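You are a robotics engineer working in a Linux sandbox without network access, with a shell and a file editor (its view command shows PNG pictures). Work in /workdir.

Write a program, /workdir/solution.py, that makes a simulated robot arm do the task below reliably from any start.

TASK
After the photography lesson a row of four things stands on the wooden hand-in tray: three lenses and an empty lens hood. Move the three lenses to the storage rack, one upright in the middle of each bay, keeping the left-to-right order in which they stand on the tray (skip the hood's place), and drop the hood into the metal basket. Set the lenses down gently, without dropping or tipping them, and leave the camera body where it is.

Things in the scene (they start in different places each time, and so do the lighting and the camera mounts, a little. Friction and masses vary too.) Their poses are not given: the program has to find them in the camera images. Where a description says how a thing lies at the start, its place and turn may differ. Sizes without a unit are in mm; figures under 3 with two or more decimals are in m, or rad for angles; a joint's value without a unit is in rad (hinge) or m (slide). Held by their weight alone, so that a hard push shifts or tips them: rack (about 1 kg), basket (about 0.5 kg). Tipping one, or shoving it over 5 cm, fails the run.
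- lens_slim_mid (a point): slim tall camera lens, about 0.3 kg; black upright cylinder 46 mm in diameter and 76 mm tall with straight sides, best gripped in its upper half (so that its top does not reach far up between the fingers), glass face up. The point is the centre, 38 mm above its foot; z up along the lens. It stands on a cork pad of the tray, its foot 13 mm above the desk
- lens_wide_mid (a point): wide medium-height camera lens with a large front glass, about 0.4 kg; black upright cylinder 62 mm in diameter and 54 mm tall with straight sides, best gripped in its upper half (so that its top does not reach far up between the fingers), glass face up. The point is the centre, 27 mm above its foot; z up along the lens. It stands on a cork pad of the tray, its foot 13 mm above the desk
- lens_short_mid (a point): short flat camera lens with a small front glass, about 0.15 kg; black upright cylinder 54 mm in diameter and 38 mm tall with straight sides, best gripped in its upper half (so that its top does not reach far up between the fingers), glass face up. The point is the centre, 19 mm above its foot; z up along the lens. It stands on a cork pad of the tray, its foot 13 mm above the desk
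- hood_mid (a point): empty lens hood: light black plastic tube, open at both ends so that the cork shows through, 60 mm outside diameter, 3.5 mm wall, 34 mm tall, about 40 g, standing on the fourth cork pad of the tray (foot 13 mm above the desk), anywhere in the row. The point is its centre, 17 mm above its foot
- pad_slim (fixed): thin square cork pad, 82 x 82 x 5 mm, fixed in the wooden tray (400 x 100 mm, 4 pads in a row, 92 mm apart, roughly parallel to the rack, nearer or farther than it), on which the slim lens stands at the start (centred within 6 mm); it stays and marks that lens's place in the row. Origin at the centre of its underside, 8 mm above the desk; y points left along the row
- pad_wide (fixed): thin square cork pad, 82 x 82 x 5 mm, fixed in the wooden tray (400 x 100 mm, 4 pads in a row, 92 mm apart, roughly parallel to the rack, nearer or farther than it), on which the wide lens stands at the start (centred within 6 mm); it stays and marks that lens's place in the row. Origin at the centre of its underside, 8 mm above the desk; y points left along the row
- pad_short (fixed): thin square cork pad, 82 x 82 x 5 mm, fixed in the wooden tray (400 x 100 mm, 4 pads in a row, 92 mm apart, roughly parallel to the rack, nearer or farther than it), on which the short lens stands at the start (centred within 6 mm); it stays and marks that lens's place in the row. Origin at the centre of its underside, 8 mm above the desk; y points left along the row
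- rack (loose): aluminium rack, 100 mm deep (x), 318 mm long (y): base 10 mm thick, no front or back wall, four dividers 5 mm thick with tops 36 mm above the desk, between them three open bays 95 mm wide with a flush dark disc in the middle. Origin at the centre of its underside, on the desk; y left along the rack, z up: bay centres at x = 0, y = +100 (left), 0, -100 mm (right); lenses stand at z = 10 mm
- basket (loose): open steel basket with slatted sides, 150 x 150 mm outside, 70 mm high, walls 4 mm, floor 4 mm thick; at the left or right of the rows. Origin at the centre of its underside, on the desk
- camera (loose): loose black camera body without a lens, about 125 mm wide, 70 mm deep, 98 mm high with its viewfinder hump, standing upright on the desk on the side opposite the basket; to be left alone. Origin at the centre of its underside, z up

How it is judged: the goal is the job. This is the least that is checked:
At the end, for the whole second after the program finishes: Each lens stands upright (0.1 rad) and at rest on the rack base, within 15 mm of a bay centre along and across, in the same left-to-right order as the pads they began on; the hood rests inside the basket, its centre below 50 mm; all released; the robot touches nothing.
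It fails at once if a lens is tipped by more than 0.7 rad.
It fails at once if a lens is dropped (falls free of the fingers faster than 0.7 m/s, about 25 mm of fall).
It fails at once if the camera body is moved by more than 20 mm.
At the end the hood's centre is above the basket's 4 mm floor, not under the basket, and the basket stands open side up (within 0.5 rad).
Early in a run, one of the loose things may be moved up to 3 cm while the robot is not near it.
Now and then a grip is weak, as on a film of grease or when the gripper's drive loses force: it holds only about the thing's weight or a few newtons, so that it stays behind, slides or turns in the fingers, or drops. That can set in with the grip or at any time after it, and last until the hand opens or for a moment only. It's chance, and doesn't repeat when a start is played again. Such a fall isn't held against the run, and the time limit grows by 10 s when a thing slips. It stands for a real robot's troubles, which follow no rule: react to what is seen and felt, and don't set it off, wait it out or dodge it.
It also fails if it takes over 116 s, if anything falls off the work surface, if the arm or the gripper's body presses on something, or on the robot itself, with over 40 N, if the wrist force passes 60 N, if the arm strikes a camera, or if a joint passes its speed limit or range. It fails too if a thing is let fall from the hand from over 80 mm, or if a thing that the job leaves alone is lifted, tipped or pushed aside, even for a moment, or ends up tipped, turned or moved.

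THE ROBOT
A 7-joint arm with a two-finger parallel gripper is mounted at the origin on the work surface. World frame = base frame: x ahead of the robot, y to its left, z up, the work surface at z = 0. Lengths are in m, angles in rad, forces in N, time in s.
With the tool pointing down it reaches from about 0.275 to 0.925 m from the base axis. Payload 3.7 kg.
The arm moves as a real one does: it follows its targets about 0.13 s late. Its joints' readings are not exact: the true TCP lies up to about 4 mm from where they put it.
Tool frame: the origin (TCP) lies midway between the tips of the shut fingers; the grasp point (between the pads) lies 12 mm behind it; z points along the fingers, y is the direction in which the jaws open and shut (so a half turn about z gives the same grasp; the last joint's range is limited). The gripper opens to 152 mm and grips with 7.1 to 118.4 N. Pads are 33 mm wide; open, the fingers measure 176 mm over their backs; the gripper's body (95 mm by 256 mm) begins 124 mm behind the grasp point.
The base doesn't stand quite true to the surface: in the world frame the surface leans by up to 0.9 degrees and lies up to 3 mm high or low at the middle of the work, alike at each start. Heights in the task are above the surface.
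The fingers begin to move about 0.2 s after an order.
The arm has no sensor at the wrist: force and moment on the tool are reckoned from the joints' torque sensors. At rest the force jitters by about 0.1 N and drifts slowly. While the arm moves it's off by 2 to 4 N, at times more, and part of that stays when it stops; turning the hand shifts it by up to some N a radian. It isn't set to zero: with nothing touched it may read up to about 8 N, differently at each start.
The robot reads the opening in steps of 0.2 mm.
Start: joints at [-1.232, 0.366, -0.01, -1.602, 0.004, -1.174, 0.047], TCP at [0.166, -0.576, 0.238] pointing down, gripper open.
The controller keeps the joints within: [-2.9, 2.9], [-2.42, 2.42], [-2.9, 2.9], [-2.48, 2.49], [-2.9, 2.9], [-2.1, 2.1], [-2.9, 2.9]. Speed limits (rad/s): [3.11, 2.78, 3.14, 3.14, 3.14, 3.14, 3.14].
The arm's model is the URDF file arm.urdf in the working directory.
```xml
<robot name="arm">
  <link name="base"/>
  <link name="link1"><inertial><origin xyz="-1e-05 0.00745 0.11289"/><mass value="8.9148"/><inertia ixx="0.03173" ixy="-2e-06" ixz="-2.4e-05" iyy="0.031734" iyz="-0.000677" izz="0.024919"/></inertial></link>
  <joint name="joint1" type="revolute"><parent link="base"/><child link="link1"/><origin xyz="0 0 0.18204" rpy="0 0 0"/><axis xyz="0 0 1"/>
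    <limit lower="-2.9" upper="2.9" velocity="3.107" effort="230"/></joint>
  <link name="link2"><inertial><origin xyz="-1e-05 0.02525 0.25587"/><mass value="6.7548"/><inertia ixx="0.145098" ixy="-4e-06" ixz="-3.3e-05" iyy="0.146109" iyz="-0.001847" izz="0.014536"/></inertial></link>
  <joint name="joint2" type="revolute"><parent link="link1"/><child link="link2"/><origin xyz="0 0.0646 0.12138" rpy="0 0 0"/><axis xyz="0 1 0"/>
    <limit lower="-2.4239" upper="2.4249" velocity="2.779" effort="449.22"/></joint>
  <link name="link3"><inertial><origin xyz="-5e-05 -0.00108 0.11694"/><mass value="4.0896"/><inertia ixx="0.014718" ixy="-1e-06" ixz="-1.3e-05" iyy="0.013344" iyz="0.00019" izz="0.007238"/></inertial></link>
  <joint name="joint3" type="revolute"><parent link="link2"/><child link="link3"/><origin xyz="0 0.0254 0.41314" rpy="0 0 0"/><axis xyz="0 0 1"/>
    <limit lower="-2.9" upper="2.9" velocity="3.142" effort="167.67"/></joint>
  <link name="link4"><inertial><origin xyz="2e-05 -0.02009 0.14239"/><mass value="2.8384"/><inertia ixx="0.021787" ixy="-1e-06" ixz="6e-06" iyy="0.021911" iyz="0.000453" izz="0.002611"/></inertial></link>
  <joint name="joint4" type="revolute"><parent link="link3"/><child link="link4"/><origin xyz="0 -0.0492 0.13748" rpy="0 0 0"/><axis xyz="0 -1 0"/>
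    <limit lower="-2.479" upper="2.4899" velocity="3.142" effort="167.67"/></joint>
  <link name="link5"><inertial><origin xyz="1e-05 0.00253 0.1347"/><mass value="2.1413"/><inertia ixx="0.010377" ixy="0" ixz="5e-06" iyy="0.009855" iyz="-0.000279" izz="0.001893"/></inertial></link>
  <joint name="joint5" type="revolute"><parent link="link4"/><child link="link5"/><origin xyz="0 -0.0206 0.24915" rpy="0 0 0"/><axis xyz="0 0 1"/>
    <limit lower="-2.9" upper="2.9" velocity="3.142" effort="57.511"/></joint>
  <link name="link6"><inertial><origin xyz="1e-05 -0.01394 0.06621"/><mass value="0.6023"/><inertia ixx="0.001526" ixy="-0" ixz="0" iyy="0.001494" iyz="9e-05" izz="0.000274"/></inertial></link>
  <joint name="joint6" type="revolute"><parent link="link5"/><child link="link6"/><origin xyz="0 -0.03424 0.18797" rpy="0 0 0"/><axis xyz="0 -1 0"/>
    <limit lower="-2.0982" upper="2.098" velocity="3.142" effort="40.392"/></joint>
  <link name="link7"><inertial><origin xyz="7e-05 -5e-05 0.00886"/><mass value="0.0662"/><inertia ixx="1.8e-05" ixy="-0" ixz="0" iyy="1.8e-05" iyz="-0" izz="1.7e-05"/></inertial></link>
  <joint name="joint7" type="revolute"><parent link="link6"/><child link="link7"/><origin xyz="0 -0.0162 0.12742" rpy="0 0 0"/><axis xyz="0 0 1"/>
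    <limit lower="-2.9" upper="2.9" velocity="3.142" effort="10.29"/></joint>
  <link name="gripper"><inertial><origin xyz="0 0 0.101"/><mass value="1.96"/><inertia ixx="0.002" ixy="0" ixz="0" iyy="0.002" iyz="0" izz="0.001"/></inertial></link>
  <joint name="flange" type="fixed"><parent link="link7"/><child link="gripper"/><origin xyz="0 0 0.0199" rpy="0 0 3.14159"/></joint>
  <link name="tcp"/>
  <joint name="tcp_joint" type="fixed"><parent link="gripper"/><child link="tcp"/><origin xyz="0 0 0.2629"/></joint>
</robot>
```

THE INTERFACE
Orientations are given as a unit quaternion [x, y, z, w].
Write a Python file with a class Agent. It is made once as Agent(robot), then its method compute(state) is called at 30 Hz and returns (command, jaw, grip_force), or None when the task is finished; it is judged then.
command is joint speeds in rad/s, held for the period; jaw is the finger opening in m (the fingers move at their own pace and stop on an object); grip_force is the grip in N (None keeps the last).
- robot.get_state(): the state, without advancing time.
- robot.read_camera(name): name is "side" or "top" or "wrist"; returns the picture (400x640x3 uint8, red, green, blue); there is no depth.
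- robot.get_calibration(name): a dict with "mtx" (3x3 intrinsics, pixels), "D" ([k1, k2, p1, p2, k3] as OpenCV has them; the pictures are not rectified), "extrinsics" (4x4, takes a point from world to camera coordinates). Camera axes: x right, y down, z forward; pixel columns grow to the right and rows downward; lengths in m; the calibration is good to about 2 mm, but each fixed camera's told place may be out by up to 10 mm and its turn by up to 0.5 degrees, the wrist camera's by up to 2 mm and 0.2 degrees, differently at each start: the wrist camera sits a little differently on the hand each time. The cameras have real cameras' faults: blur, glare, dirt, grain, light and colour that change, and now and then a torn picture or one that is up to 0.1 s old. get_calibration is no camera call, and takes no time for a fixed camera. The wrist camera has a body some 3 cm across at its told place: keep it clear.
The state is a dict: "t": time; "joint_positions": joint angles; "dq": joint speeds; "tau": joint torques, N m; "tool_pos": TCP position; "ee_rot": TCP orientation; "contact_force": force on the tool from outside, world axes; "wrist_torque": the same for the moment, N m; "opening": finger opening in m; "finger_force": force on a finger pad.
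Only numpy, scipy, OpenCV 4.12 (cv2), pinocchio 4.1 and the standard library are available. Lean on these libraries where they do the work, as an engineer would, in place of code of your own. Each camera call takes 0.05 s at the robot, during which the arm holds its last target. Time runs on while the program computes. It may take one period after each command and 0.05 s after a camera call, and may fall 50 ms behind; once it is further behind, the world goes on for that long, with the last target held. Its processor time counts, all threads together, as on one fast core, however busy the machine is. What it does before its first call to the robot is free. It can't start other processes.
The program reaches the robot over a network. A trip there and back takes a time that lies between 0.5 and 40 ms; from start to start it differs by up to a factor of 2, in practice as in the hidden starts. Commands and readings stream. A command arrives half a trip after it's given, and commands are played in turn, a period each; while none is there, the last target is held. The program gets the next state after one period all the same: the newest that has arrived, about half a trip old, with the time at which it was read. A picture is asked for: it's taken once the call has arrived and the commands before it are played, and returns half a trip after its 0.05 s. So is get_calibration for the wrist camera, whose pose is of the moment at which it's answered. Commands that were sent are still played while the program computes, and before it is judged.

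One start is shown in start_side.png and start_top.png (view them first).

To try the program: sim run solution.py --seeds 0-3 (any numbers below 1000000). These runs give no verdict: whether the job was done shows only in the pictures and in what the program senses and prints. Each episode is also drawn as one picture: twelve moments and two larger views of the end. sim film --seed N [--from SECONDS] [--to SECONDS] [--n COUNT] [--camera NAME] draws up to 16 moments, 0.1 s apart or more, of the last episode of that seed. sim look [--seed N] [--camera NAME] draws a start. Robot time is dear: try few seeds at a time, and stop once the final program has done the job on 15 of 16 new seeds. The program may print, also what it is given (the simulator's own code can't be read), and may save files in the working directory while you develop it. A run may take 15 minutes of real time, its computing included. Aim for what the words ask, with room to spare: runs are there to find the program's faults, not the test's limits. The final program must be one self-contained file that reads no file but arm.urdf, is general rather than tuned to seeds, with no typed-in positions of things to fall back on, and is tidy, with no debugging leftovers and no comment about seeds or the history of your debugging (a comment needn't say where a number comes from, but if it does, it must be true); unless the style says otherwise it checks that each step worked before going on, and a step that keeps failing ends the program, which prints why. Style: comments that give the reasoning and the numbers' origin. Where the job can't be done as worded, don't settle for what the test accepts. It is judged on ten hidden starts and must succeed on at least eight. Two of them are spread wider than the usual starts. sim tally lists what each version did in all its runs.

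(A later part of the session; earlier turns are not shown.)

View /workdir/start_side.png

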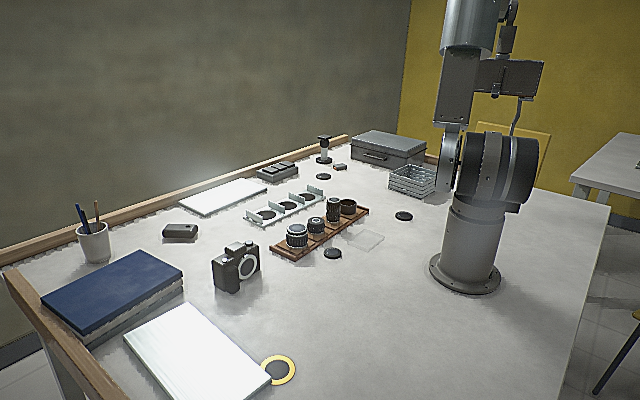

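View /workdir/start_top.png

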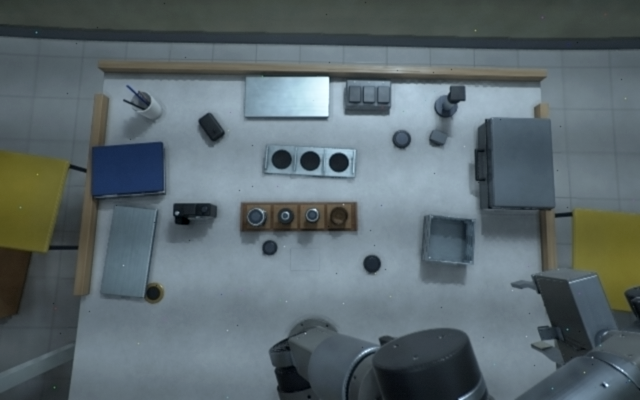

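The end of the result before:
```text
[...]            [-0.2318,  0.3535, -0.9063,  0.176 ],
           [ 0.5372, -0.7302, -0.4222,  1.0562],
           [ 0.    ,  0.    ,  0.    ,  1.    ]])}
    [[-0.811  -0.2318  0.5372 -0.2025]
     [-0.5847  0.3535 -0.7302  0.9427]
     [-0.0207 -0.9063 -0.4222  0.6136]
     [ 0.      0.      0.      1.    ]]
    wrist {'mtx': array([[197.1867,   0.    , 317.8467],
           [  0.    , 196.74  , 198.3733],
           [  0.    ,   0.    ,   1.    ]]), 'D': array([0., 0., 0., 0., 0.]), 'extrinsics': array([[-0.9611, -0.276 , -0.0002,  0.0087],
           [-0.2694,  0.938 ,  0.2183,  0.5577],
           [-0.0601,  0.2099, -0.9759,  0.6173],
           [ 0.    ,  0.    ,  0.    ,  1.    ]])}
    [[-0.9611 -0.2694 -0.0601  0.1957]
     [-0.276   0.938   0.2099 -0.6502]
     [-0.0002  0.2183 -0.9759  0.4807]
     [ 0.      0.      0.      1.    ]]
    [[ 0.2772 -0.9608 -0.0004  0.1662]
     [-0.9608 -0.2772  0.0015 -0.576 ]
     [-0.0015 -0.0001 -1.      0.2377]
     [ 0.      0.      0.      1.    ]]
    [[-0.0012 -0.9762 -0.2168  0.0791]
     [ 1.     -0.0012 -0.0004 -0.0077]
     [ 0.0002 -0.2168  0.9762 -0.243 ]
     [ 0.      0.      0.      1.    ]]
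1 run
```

```bash
cd /workdir; cat > p1.py <<'E'
import numpy as np, pickle, time, pinocchio as pin
from scipy.spatial.transform import Rotation as R
np.set_printoptions(precision=4,suppress=True)
DT=1/30
def down(yaw): return R.from_euler('z',yaw).as_matrix()@np.array([[0,-1,0],[-1,0,0],[0,0,-1.]])
class Agent:
    def __init__(s,r):
        s.m=pin.buildModelFromUrdf('arm.urdf');s.d=s.m.createData();s.f=s.m.getFrameId('tcp')
        s.r=r; s.st=r.get_state(); s.q=s.st['joint_positions'].copy(); s.g=s.run(); s.shots=[]; s.log=[]
    def fk(s,q):
        pin.framesForwardKinematics(s.m,s.d,q); return s.d.oMf[s.f].copy()
    def ik(s,p,Rm):
        q=s.q.copy()
        for i in range(3):
            T=s.fk(q); e=np.r_[p-T.translation,pin.log3(Rm@T.rotation.T)]
            J=pin.computeFrameJacobian(s.m,s.d,q,s.f,pin.LOCAL_WORLD_ALIGNED); J[:,2]=0
            q+=J.T@np.linalg.solve(J@J.T+1e-6*np.eye(6),e)
        return q
    def move(s,p,yaw,v=0.3):
        T=s.fk(s.q);p=np.array(p);w=pin.log3(down(yaw)@T.rotation.T)
        n=int(max(0.6,np.linalg.norm(p-T.translation)/v,np.linalg.norm(w)/1.0)/DT)
        for i in range(1,n+1):
            u=i/n;u=u**3*(10-15*u+6*u*u)
            q=s.ik(T.translation+u*(p-T.translation),pin.exp3(u*w)@T.rotation)
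            dq=(q-s.q)/DT;s.q=q;yield dq
        for i in range(12): yield np.zeros(7)
    def shot(s,n):
        s.shots.append((n,s.r.read_camera(n),s.r.get_calibration(n),s.st))
    def run(s):
        s.shot('top');s.shot('top');s.shot('side')
        for p in [(0.52,-0.28,0.16),(0.52,-0.08,0.13),(0.52,0.06,0.13),(0.52,0.2,0.13),(0.52,0.4,0.16)]:
            yield from s.move(p,0)
            s.shot('wrist')
            st=s.st;T=np.eye(4);T[:3,:3]=R.from_quat(st['ee_rot']).as_matrix();T[:3,3]=st['tool_pos']
            print(st['t'],st['tool_pos']-p,st['joint_positions'],st['contact_force'],(np.linalg.inv(T)@np.linalg.inv(s.shots[-1][2]['extrinsics']))[:3,3])
        s.shot('top');s.shot('side')
        pickle.dump((s.shots,s.log),open('d/s_%d.pkl'%int(abs(s.shots[0][2]['extrinsics'][0,3])*1e7),'wb'))
    def compute(s,st):
        s.st=st;s.log.append((st,s.q.copy()))
        dq=next(s.g,None)
        return None if dq is None else (dq,0.152,None)
E
time sim run p1.py --seeds 0-3; ls d pics
```

```text
seed 0: ran (7.87 s)
  peaks (forces smoothed over 0.04 s; joint_speed as a share of its limit): {'wrist_N': 5.08, 'joint_speed': 0.43}
  printed:
    2.0833 [-0.0004 -0.001   0.0011] [-0.4368  0.4158 -0.01   -1.7256  0.004  -0.9987  1.1235] [ 4.0052  2.6504 -4.9664] [ 0.0792 -0.0078 -0.2429]
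    3.2 [0.0018 0.0009 0.0002] [-0.0849  0.3549 -0.01   -1.9099  0.004  -0.8755  1.4712] [ 4.6283  1.5676 -4.8206] [ 0.0791 -0.0075 -0.2433]
    4.25 [ 0.0007 -0.0018  0.0021] [ 0.1773  0.3442 -0.01   -1.9208  0.004  -0.8709  1.7391] [ 3.4333  2.0447 -4.1375] [ 0.079  -0.0081 -0.2433]
    5.3083 [0.0001 0.0009 0.0003] [ 0.4309  0.3993 -0.01   -1.8389  0.004  -0.9025  1.9876] [ 3.1168  1.3926 -5.1002] [ 0.0791 -0.0078 -0.2431]
    6.425 [ 0.0003 -0.0009  0.0001] [ 0.7065  0.5198 -0.0099 -1.5556  0.0068 -1.0663  2.2678] [ 4.0015  2.3037 -5.5826] [ 0.0791 -0.0077 -0.243 ]
seed 1: ran (7.87 s)
  peaks (forces smoothed over 0.04 s; joint_speed as a share of its limit): {'wrist_N': 5.08, 'joint_speed': 0.43}
  printed:
    2.0833 [-0.0005 -0.001   0.0011] [-0.4368  0.4157 -0.01   -1.7256  0.004  -0.9988  1.1236] [-1.5482 -3.1631 -0.6517] [ 0.0792 -0.0079 -0.2429]
    3.2 [0.0018 0.0009 0.0002] [-0.085   0.3549 -0.01   -1.9098  0.0041 -0.8756  1.4712] [-1.0777 -2.8187 -1.099 ] [ 0.0791 -0.0075 -0.2433]
    4.2583 [ 0.0007 -0.0017  0.0022] [ 0.1773  0.3442 -0.01   -1.9208  0.004  -0.8709  1.7391] [-1.564  -3.4812 -1.0184] [ 0.0791 -0.0081 -0.2433]
    5.3083 [0.0001 0.0009 0.0003] [ 0.4309  0.3992 -0.01   -1.8389  0.004  -0.9026  1.9876] [-0.6644 -4.081  -0.5143] [ 0.0791 -0.0078 -0.2431]
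    6.425 [ 0.0006 -0.0012  0.0002] [ 0.7065  0.5197 -0.01   -1.5556  0.0054 -1.0664  2.2679] [-1.224  -3.3009 -1.1648] [ 0.0791 -0.0077 -0.243 ]
seed 2: ran (7.87 s)
  peaks (forces smoothed over 0.04 s; joint_speed as a share of its limit): {'wrist_N': 5.08, 'joint_speed': 0.43}
  printed:
    2.0833 [-0.0005 -0.001   0.0011] [-0.4368  0.4158 -0.01   -1.7256  0.004  -0.9988  1.1236] [-1.4453 -1.8266 -4.1206] [ 0.0792 -0.0078 -0.2429]
    3.2 [0.0018 0.0009 0.0002] [-0.085   0.3549 -0.01   -1.9099  0.0041 -0.8756  1.4712] [ 0.1409 -1.6936 -4.4474] [ 0.0791 -0.0074 -0.2433]
    4.2583 [ 0.0006 -0.0018  0.0021] [ 0.1772  0.3442 -0.01   -1.9209  0.004  -0.871   1.7391] [-0.3947 -1.9669 -2.6438] [ 0.079  -0.0081 -0.2433]
    5.3083 [0.0002 0.0008 0.0003] [ 0.4308  0.3992 -0.01   -1.8389  0.004  -0.9026  1.9876] [ 0.1704 -1.6095 -3.722 ] [ 0.0791 -0.0077 -0.243 ]
    6.425 [ 0.0006 -0.0013  0.0001] [ 0.7065  0.5198 -0.0099 -1.5556  0.0054 -1.0665  2.2679] [ 0.4784 -1.6693 -3.9684] [ 0.0791 -0.0077 -0.243 ]
seed 3: ran (7.87 s)
  peaks (forces smoothed over 0.04 s; joint_speed as a share of its limit): {'wrist_N': 5.08, 'joint_speed': 0.43}
  printed:
    2.0833 [-0.0005 -0.001   0.0011] [-0.4368  0.4158 -0.01   -1.7257  0.004  -0.9988  1.1236] [ 0.4178 -0.4874 -0.2404] [ 0.0792 -0.0079 -0.2429]
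    3.2 [0.0018 0.0009 0.0002] [-0.085   0.3549 -0.01   -1.9099  0.004  -0.8756  1.4712] [ 2.8065 -1.0678  0.2265] [ 0.0791 -0.0075 -0.2433]
    4.25 [ 0.0007 -0.0017  0.0022] [ 0.1773  0.3441 -0.01   -1.9208  0.004  -0.8709  1.7391] [ 1.2839  0.4646 -0.0915] [ 0.079  -0.0081 -0.2433]
    5.3083 [0.0001 0.0009 0.0003] [ 0.4309  0.3993 -0.01   -1.8389  0.004  -0.9026  1.9876] [ 1.4423 -0.7704 -0.8765] [ 0.0791 -0.0077 -0.2431]
    6.425 [ 0.0002 -0.0008  0.0001] [ 0.7065  0.5198 -0.0099 -1.5556  0.0069 -1.0664  2.2679] [1.8346 0.4429 0.5561] [ 0.0791 -0.0077 -0.2431]
seed 0 drawn, picture: /workdir/pics/film_5_0.png
seed 1 drawn, picture: /workdir/pics/film_5_1.png
seed 2 drawn, picture: /workdir/pics/film_5_2.png
seed 3 drawn, picture: /workdir/pics/film_5_3.png
4 run
d:
s_14555.pkl
s_191283.pkl
s_261730.pkl
s_371654.pkl

pics:
film_5_0.png
film_5_1.png
film_5_2.png
film_5_3.png
look_1.png
look_2.png
look_3.png
look_4.png
look_5.png
look_6.png
look_7.png

real	0m13.101s
user	0m0.026s
sys	0m0.012s
```

```bash
cd /workdir; cat > v1.py <<'E'
import pickle,glob,cv2,numpy as np
np.set_printoptions(precision=4,suppress=True)
rows=[]
for f in sorted(glob.glob('d/s_*')):
    sh,log=pickle.load(open(f,'rb'))
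    print(f,sh[3][2]['mtx'].ravel(),sh[0][2]['mtx'].ravel())
    rows.append(np.hstack([sh[i][1][:270,:,::-1] for i in (3,5,7)]))
cv2.imwrite('m.png',np.vstack(rows))
cv2.imwrite('m2.png',np.vstack([cv2.resize(r[:,740:1180],None,fx=3,fy=3,interpolation=cv2.INTER_CUBIC) for r in rows[:2]]))
for st,q in log[60:135]: print(st['t'],st['tool_pos'],st['joint_positions']-q,st['contact_force'])
E
python3 v1.py
```

View /workdir/m.png

View /workdir/m2.png

```text
d/s_14555.pkl [197.1867   0.     317.8467   0.     196.74   198.3733   0.       0.
   1.    ] [354.9   0.  319.5   0.  354.9 199.5   0.    0.    1. ]
d/s_191283.pkl [197.1867   0.     317.8467   0.     196.74   198.3733   0.       0.
   1.    ] [354.9   0.  319.5   0.  354.9 199.5   0.    0.    1. ]
d/s_261730.pkl [197.1867   0.     317.8467   0.     196.74   198.3733   0.       0.
   1.    ] [354.9   0.  319.5   0.  354.9 199.5   0.    0.    1. ]
d/s_371654.pkl [197.1867   0.     317.8467   0.     196.74   198.3733   0.       0.
   1.    ] [354.9   0.  319.5   0.  354.9 199.5   0.    0.    1. ]
2.2 [ 0.5197 -0.2811  0.1609] [-0.004  -0.0002  0.      0.0026 -0.0008 -0.0016 -0.0026] [-1.5522 -1.9516 -3.8677]
2.2333 [ 0.5198 -0.2811  0.1608] [-0.0095  0.0019 -0.      0.0074 -0.0008 -0.0042 -0.0079] [-1.9787 -2.3884 -4.1858]
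2.2667 [ 0.5202 -0.2808  0.1608] [-0.0185  0.0055 -0.0001  0.0156 -0.0008 -0.0084 -0.0164] [-2.2857 -2.8023 -3.6212]
2.3 [ 0.5211 -0.28    0.1608] [-0.0309  0.0105 -0.0001  0.0273 -0.0008 -0.014  -0.0279] [-3.2796 -3.7908 -3.9125]
2.3333 [ 0.523  -0.2782  0.1607] [-0.0457  0.0166 -0.0002  0.0416 -0.0008 -0.0198 -0.0414] [-0.9187 -5.9691 -0.7017]
2.3667 [ 0.5246 -0.2742  0.1593] [-0.0619  0.0235 -0.0002  0.0549 -0.0007 -0.025  -0.0561] [ 0.8586 -7.6002 -1.7198]
2.4 [ 0.5251 -0.2673  0.1569] [-0.0781  0.0296 -0.0002  0.065  -0.0007 -0.03   -0.0709] [ 0.9564 -7.5775 -2.0286]
2.4333 [ 0.5249 -0.2575  0.1541] [-0.0933  0.034  -0.0002  0.0717 -0.0007 -0.0345 -0.0847] [-0.5555 -7.2904 -4.1483]
2.4667 [ 0.5247 -0.2451  0.1514] [-0.1062  0.0361 -0.0001  0.0751 -0.0006 -0.0377 -0.0965] [-0.4803 -6.5884 -5.0909]
2.5 [ 0.5245 -0.2305  0.1487] [-0.1156  0.0359 -0.0001  0.0752 -0.0006 -0.0394 -0.1054] [-0.5792 -5.8013 -5.1927]
2.5333 [ 0.5246 -0.2142  0.1463] [-0.1207  0.0337 -0.0001  0.0725 -0.0005 -0.0393 -0.1106] [-0.5056 -3.6569 -5.168 ]
2.5667 [ 0.5247 -0.1966  0.1439] [-0.1211  0.0301 -0.0001  0.0672 -0.0005 -0.0377 -0.1115] [-0.5136 -3.1806 -4.1168]
2.6 [ 0.5249 -0.1783  0.1417] [-0.1163  0.0258 -0.      0.0602 -0.0004 -0.0348 -0.108 ] [-0.2872 -2.4891 -3.0735]
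2.6333 [ 0.5251 -0.1602  0.1395] [-0.1066  0.0214  0.      0.0522 -0.0004 -0.0308 -0.1001] [ 0.8168 -1.9446 -3.6639]
2.6667 [ 0.5252 -0.1428  0.1374] [-0.0928  0.0174  0.0001  0.0438 -0.0004 -0.0263 -0.0885] [-1.2038  0.0841 -3.5237]
2.7 [ 0.5253 -0.1269  0.1354] [-0.0758  0.014   0.0001  0.0357 -0.0004 -0.0212 -0.0739] [-0.1449  0.6998 -2.5124]
2.7333 [ 0.5252 -0.113   0.1337] [-0.0571  0.0116  0.0001  0.0283 -0.0004 -0.0162 -0.0578] [ 1.2503  2.1732 -3.7815]
2.7667 [ 0.5251 -0.1014  0.1322] [-0.0386  0.0099  0.0002  0.0219 -0.0004 -0.0115 -0.0417] [ 0.3846  3.3063 -3.9774]
2.8 [ 0.525  -0.0924  0.1309] [-0.0224  0.009   0.0002  0.0168 -0.0004 -0.0075 -0.0277] [ 0.0436  2.9993 -3.9047]
2.8333 [ 0.5249 -0.0861  0.1299] [-0.0105  0.0086  0.0002  0.0134 -0.0004 -0.0046 -0.0173] [-0.7668  2.5505 -4.2875]
2.8667 [ 0.5248 -0.0822  0.1293] [-0.0031  0.0083  0.0001  0.011  -0.0005 -0.0027 -0.0105] [-0.4296  1.5446 -4.3979]
2.9 [ 0.5245 -0.0801  0.1289] [ 0.0008  0.0081  0.0001  0.0093 -0.0004 -0.0015 -0.0062] [-0.3188  0.5416 -4.798 ]
2.9333 [ 0.524  -0.0793  0.1287] [ 0.0022  0.0076  0.      0.008  -0.0004 -0.0008 -0.0036] [-0.2236 -0.4263 -4.9978]
2.9667 [ 0.5236 -0.0793  0.1286] [ 0.0023  0.0071 -0.      0.007  -0.0005 -0.0005 -0.0021] [-0.3987 -2.0701 -4.6921]
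3.0 [ 0.5231 -0.0792  0.1288] [ 0.0023  0.0062 -0.      0.006  -0.0005 -0.0003 -0.0012] [-0.0334 -1.5484 -4.4847]
3.0333 [ 0.5228 -0.0792  0.129 ] [ 0.0023  0.0053 -0.      0.0053 -0.0005 -0.0002 -0.0007] [-0.1977 -2.2801 -4.7274]
3.0667 [ 0.5225 -0.0792  0.1292] [ 0.0023  0.0044 -0.      0.0046 -0.0005 -0.0002 -0.0004] [ 0.0223 -1.5839 -4.7492]
3.1 [ 0.5223 -0.0792  0.1295] [ 0.0023  0.0035  0.      0.004  -0.0005 -0.0001 -0.0002] [-0.1277 -2.1352 -4.7349]
3.1333 [ 0.5221 -0.0791  0.1298] [ 0.0023  0.0027 -0.0001  0.0035 -0.0005 -0.0001 -0.0001] [-0.0212 -1.5647 -4.5857]
3.1667 [ 0.5219 -0.0791  0.13  ] [ 0.0023  0.002  -0.      0.0031 -0.0005 -0.      0.    ] [ 0.221  -1.8557 -4.6264]
3.2 [ 0.5218 -0.0791  0.1302] [ 0.0023  0.0013 -0.      0.0027 -0.0004 -0.     -0.    ] [ 0.1409 -1.6936 -4.4474]
3.2917 [ 0.5214 -0.0791  0.1305] [ 0.0019  0.0003 -0.      0.002  -0.0005 -0.0001 -0.0004] [ 0.3135 -1.9335 -4.4892]
3.325 [ 0.5214 -0.0791  0.1306] [-0.0007  0.0003 -0.      0.0023 -0.0005 -0.0002 -0.0031] [ 0.3944 -1.9666 -4.1694]
3.3583 [ 0.5213 -0.0791  0.1306] [-0.0071  0.0009 -0.      0.0032 -0.0005 -0.0006 -0.0094] [ 0.5052 -1.9494 -4.2991]
3.3917 [ 0.5212 -0.079   0.1307] [-0.018   0.0018 -0.      0.0048 -0.0005 -0.0012 -0.0186] [ 0.8921 -2.0204 -4.4031]
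3.425 [ 0.5209 -0.079   0.1306] [-0.0334  0.0031 -0.0001  0.0066 -0.0005 -0.0017 -0.0309] [ 0.8115 -4.744  -4.2347]
3.4583 [ 0.5207 -0.0776  0.1305] [-0.0508  0.0043 -0.0002  0.0082 -0.0005 -0.0023 -0.0448] [ 0.668  -5.6553 -4.2836]
3.4917 [ 0.5205 -0.0742  0.1305] [-0.0681  0.0051 -0.0002  0.0092 -0.0005 -0.0027 -0.059 ] [-0.231  -7.6661 -3.6873]
3.525 [ 0.5204 -0.0684  0.1304] [-0.0837  0.0052 -0.0002  0.0091 -0.0005 -0.0027 -0.072 ] [ 0.2309 -7.379  -3.7062]
3.5583 [ 0.5204 -0.0604  0.1303] [-0.0962  0.0046 -0.0002  0.0081 -0.0004 -0.0024 -0.0828] [-0.0025 -6.3718 -3.655 ]
3.5917 [ 0.5205 -0.0502  0.1303] [-0.1046  0.0033 -0.0002  0.006  -0.0005 -0.0017 -0.0901] [ 0.7101 -6.2941 -2.6578]
3.625 [ 0.5207 -0.0383  0.1304] [-0.1082  0.0014 -0.0001  0.0034 -0.0005 -0.0009 -0.0933] [ 0.0807 -5.4171 -3.2724]
3.6583 [ 0.5209 -0.0251  0.1306] [-0.1067 -0.0006 -0.0001  0.0008 -0.0005  0.     -0.0923] [-0.7222 -3.7873 -4.1757]
3.6917 [ 0.5212 -0.0113  0.1308] [-0.1003 -0.0024  0.     -0.0016 -0.0004  0.0008 -0.0869] [-0.0336 -2.5368 -3.3336]
3.725 [0.5214 0.0025 0.1309] [-0.0895 -0.0038  0.     -0.0033 -0.0004  0.0015 -0.0777] [ 0.1886 -1.3244 -3.08  ]
3.7583 [0.5211 0.0156 0.1308] [-0.0752 -0.0046  0.0001 -0.0046 -0.0004  0.0019 -0.0656] [-1.6163  0.2819 -3.4724]
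3.7917 [0.5207 0.0273 0.1309] [-0.0591 -0.0052  0.0001 -0.0054 -0.0003  0.0022 -0.0517] [ 0.1528  1.1086 -2.376 ]
3.825 [0.52   0.0373 0.1308] [-0.0426 -0.0054  0.0002 -0.0058 -0.0003  0.0023 -0.0375] [-1.1216  2.2994 -3.1707]
3.8583 [0.5194 0.0451 0.1309] [-0.028  -0.0054  0.0002 -0.0058 -0.0004  0.0023 -0.0249] [-0.6196  2.1643 -2.5748]
3.8917 [0.5189 0.0507 0.1308] [-0.0172 -0.0054  0.0001 -0.0059 -0.0004  0.0024 -0.0156] [-0.4078  1.7421 -3.0855]
3.925 [0.5185 0.0543 0.1309] [-0.0101 -0.0054  0.0001 -0.0059 -0.0004  0.0023 -0.0095] [-0.6519  1.0073 -2.6351]
3.9583 [0.5183 0.0564 0.1309] [-0.0061 -0.0054  0.     -0.0059 -0.0004  0.0024 -0.0056] [-0.6145 -0.1236 -2.9336]
3.9917 [0.5181 0.0573 0.1308] [-0.0042 -0.0054  0.     -0.0059 -0.0004  0.0024 -0.0032] [-0.3205 -0.8864 -3.1801]
4.025 [0.5181 0.0578 0.1309] [-0.0033 -0.0054  0.     -0.0059 -0.0004  0.0023 -0.0018] [-0.2819 -1.6892 -3.141 ]
4.0583 [0.5181 0.0578 0.1309] [-0.0033 -0.0054 -0.     -0.0058 -0.0004  0.0024 -0.001 ] [ 0.0222 -2.0144 -3.0134]
4.0917 [0.5181 0.0578 0.1309] [-0.0033 -0.0054 -0.     -0.0059 -0.0005  0.0023 -0.0005] [ 0.0562 -2.3663 -2.8299]
4.125 [0.5183 0.0578 0.131 ] [-0.0033 -0.0054 -0.0001 -0.0055 -0.0004  0.0024 -0.0003] [-0.5985 -2.4126 -3.3098]
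4.1583 [0.5189 0.0579 0.1313] [-0.0033 -0.0054 -0.     -0.0047 -0.0004  0.0023 -0.0001] [-0.9011 -2.178  -3.0119]
4.1917 [0.5196 0.058  0.1316] [-0.0033 -0.0054 -0.     -0.0037 -0.0005  0.0023 -0.    ] [-0.646  -2.0001 -2.6632]
4.225 [0.5202 0.0582 0.1319] [-0.0032 -0.0054 -0.     -0.0028 -0.0004  0.0024  0.    ] [-0.4112 -1.6101 -2.7358]
4.2583 [0.5206 0.0582 0.1321] [-0.0033 -0.0054 -0.     -0.0021 -0.0005  0.0023  0.    ] [-0.3947 -1.9669 -2.6438]
4.3417 [0.5215 0.0583 0.1325] [-0.0037 -0.0053 -0.0001 -0.001  -0.0005  0.0024 -0.0004] [-0.0082 -1.9847 -2.3092]
4.375 [0.5216 0.0586 0.1323] [-0.006  -0.0051 -0.     -0.001  -0.0005  0.0025 -0.003 ] [-0.1904 -1.6907 -2.5072]
4.4083 [0.5216 0.0589 0.1321] [-0.0117 -0.0051 -0.     -0.0017 -0.0005  0.0028 -0.0093] [ 0.1806 -2.3008 -2.3223]
4.4417 [0.5216 0.0595 0.1318] [-0.0213 -0.0054 -0.0001 -0.0032 -0.0005  0.0034 -0.0183] [ 0.2004 -2.6231 -2.5136]
4.475 [0.5216 0.0608 0.1315] [-0.034  -0.0063 -0.0001 -0.0054 -0.0005  0.0044 -0.0304] [ 0.3456 -3.858  -2.4037]
4.5083 [0.5217 0.0634 0.1313] [-0.0485 -0.0078 -0.0002 -0.0084 -0.0006  0.0058 -0.0438] [-0.1504 -4.5169 -2.6342]
4.5417 [0.5217 0.0678 0.1312] [-0.0631 -0.0099 -0.0002 -0.012  -0.0006  0.0068 -0.0571] [-0.1715 -5.8544 -1.87  ]
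4.575 [0.5216 0.0741 0.1311] [-0.0762 -0.0124 -0.0002 -0.0163 -0.0007  0.0079 -0.0691] [ 0.0306 -4.8359 -1.7571]
4.6083 [0.5216 0.0827 0.1311] [-0.0864 -0.0152 -0.0002 -0.0208 -0.0007  0.0092 -0.0785] [ 0.1629 -5.8913 -3.0301]
4.6417 [0.5218 0.0931 0.1311] [-0.0928 -0.018  -0.0001 -0.0251 -0.0008  0.0108 -0.0845] [ 0.2842 -5.3794 -3.0202]
4.675 [0.522  0.1052 0.1312] [-0.0947 -0.0202 -0.0001 -0.0285 -0.0008  0.0121 -0.0865] [-0.0255 -4.9248 -2.9097]
4.7083 [0.5222 0.1186 0.1313] [-0.092  -0.0216 -0.0001 -0.0305 -0.0008  0.0131 -0.0846] [ 0.6468 -4.0153 -3.023 ]
4.7417 [0.5223 0.1325 0.1314] [-0.085  -0.0218 -0.0001 -0.0308 -0.0008  0.0134 -0.0789] [ 0.6946 -1.8817 -3.5571]
4.775 [0.5224 0.1464 0.1314] [-0.0743 -0.0206  0.0001 -0.029  -0.0009  0.013  -0.07  ] [ 1.4145 -1.0776 -4.4121]
```

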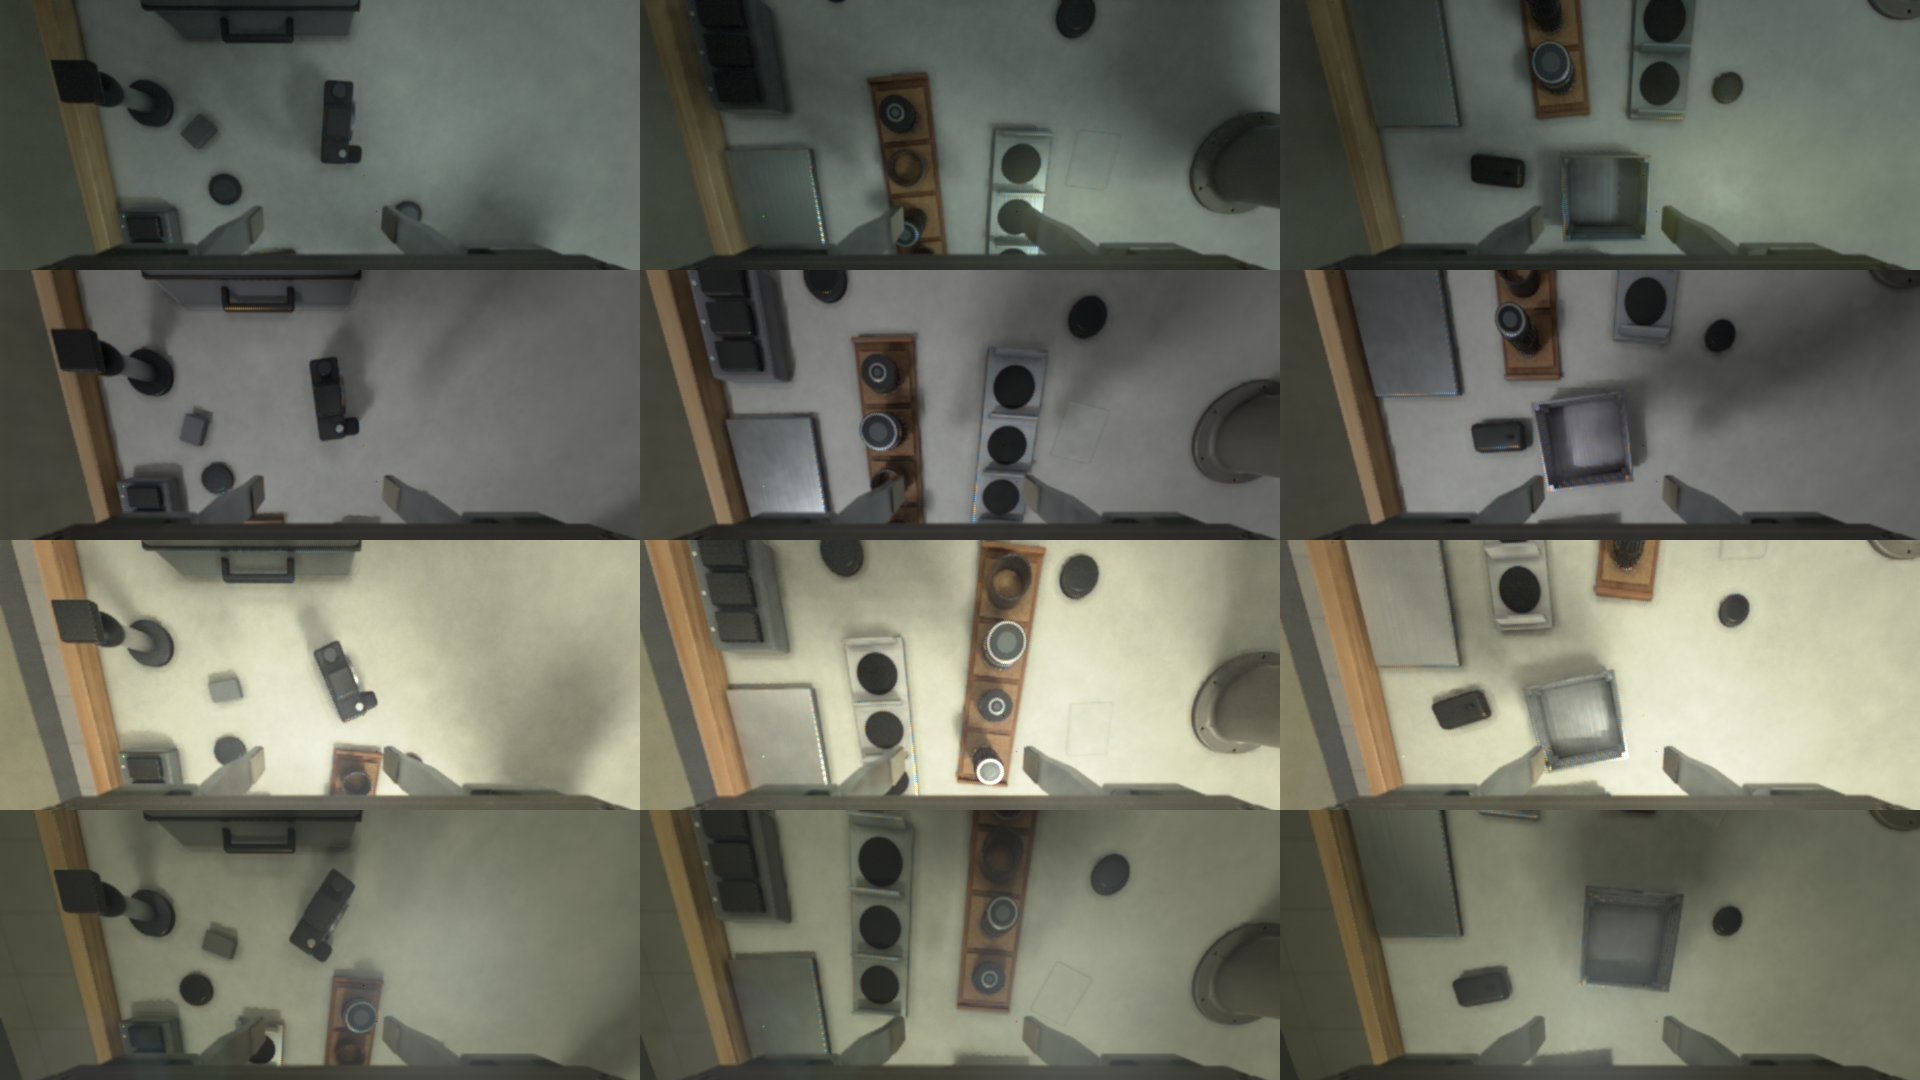

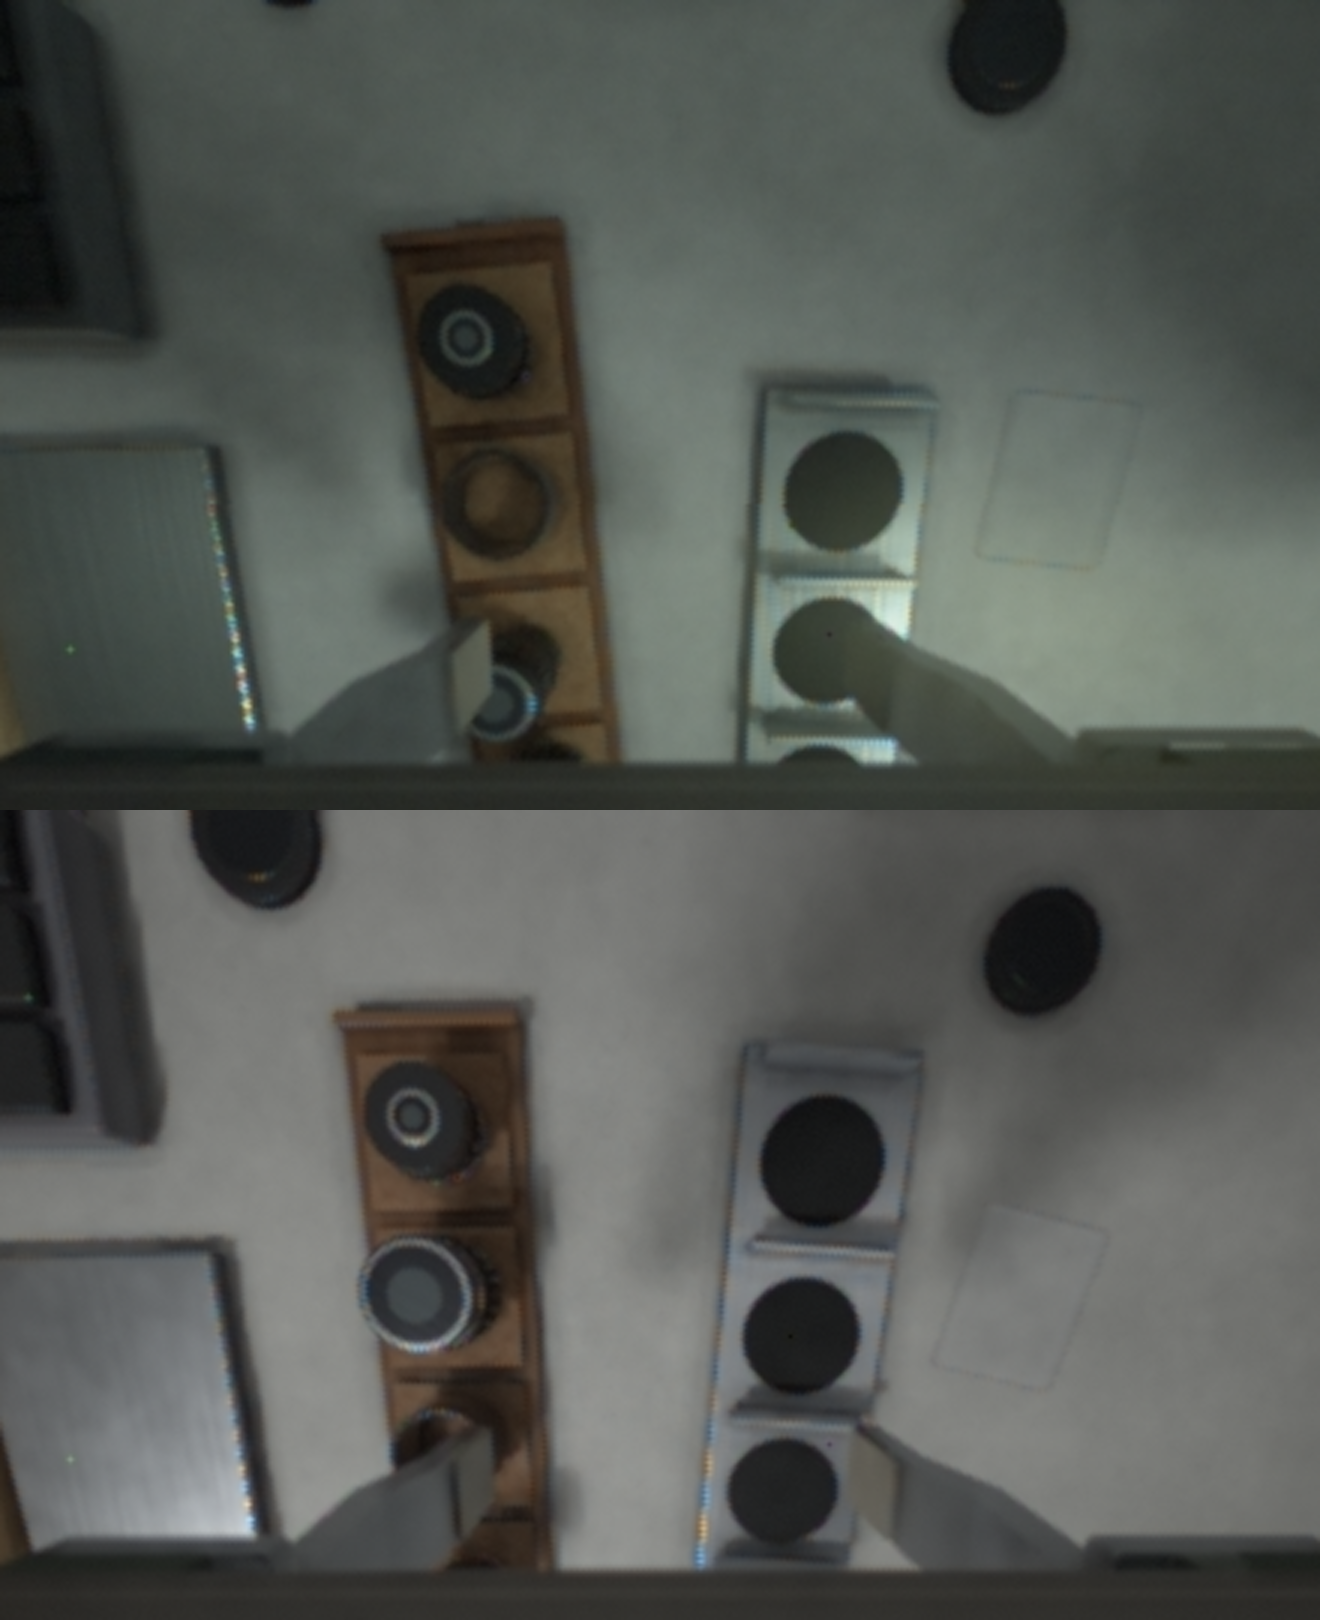

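```bash
cd /workdir; cat > v2.py <<'E'
import pickle,glob,cv2,numpy as np
np.set_printoptions(precision=4,suppress=True,linewidth=200)
def plan(sh,c,z,half,res):
    _,im,cal,_=sh;E=cal['extrinsics'];n=int(half/res)
    A=np.array([[res,0,c[0]-n*res],[0,res,c[1]-n*res],[0,0,z],[0,0,1]])
    mx,my=cv2.initUndistortRectifyMap(cal['mtx'],cal['D'],np.linalg.inv(E[:3]@A),np.eye(3),(2*n+1,2*n+1),cv2.CV_32FC1)
    return cv2.remap(im,mx,my,cv2.INTER_CUBIC)
def back(sh,uv,z):
    cal=sh[2];T=np.linalg.inv(cal['extrinsics']);d=T[:3,:3]@np.linalg.inv(cal['mtx'])@np.r_[uv,1];return T[:3,3]+d*(z-T[2,3])/d[2]
F=[pickle.load(open(f,'rb'))[0] for f in sorted(glob.glob('d/s_*'))]
H=dict(slim=.089,wide=.067,short=.051,hood=.047,disc=.01)
L=[(0,'short',255,113),(1,'short',237,102),(2,'short',356,166),(3,'short',349,169),(1,'wide',238,161),(2,'wide',366,101),(2,'slim',350,231),(3,'slim',362,103),(0,'hood',264,167),(2,'hood',370,39),(3,'hood',363,44),(1,'disc',374,116)]
out=[]
for i,k,u,v in L:
    sh=F[i][5];c=back(sh,(u,v),H[k])
    p=plan(sh,c,H[k],.045,.00025);g=p.mean(2).astype('f')
    best=max(((cv2.warpPolar(g,(150,90),(180+a,180+b),150,0).mean(0),a,b) for a in range(-14,15) for b in range(-14,15)),key=lambda t:(np.diff(t[0])**2)[12:].sum())
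    print(k,best[0][::4].round().astype(int))
    out.append(np.clip(p[:,:,::-1]*(230/np.percentile(p,99)),0,255))
cv2.imwrite('m.png',np.vstack([np.hstack(out[i:i+4]) for i in (0,4,8)]))
cv2.imwrite('m2.png',np.vstack([np.hstack([cv2.resize(F[i][-1][1][60:300,130:450,::-1],None,fx=2.5,fy=2.5,interpolation=cv2.INTER_CUBIC) for i in r]) for r in((0,1),(2,3))]))
E
python3 v2.py
```

View /workdir/m.png

View /workdir/m2.png

```text
short [49 49 50 49 47 42 36 31 31 39 50 57 57 49 37 27 23 22 22 22 23 23 22 22 23 27 31 34 36 36 37 38 39 41 42 43 45 46]
short [62 62 62 61 59 54 45 40 43 57 77 91 92 80 61 46 41 39 39 39 39 39 39 39 41 45 50 53 54 53 52 53 55 57 60 62 64 65]
short [129 129 130 129 125 116 107 104 116 145 178 193 189 168 137 107  94  91  91  91  91  92  92  93  95  99 105 111 116 120 122 123 124 125 126 127 128 129]
short [ 91  91  91  90  88  85  81  80  82  91 105 113 113 104  91  81  76  75  75  75  75  75  75  75  76  77  80  83  86  89  91  93  94  94  94  94  94  94]
wide [ 71  71  71  71  72  72  72  72  72  71  71  71  69  66  60  53  49  48  47  47  47  47  48  53  69  91 108 113 104  88  78  77  79  79  78  77  75  74]
wide [128 128 128 129 129 128 128 128 128 128 128 128 126 121 112 103  99  97  97  97  97  96  97 103 127 164 193 194 167 132 111 109 112 110 108 107 110 113]
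slim [182 181 180 179 178 179 180 180 179 175 171 168 166 164 168 188 220 245 250 250 239 201 152 124 117 121 125 129 134 139 144 149 154 158 161 163 166 168]
slim [ 80  80  80  80  80  80  80  80  79  75  71  67  66  66  66  68  76  90 101 103  91  77  69  69  70  71  72  74  76  78  80  81  83  84  85  87  87  88]
hood [57 57 56 54 54 53 52 51 50 48 47 46 45 44 43 42 40 38 36 35 34 34 33 33 33 32 32 31 32 35 40 44 48 50 51 52 53 54]
hood [103 102 100 100  98  98  96  94  91  88  84  78  73  70  68  66  65  65  65  65  65  64  63  62  61  62  63  64  65  66  66  67  69  72  75  80  82  84]
hood [51 51 51 51 51 51 50 50 49 48 48 47 47 46 46 46 45 44 44 43 42 42 42 43 44 44 45 46 46 46 46 47 48 49 50 52 53 53]
disc [27 26 26 26 26 26 26 25 25 25 25 25 25 25 25 25 25 25 25 25 25 25 25 24 24 24 24 24 24 23 23 22 22 23 29 42 59 74]
[ WARN:0@0.604] global loadsave.cpp:1063 imwrite_ Unsupported depth image for selected encoder is fallbacked to CV_8U.
```

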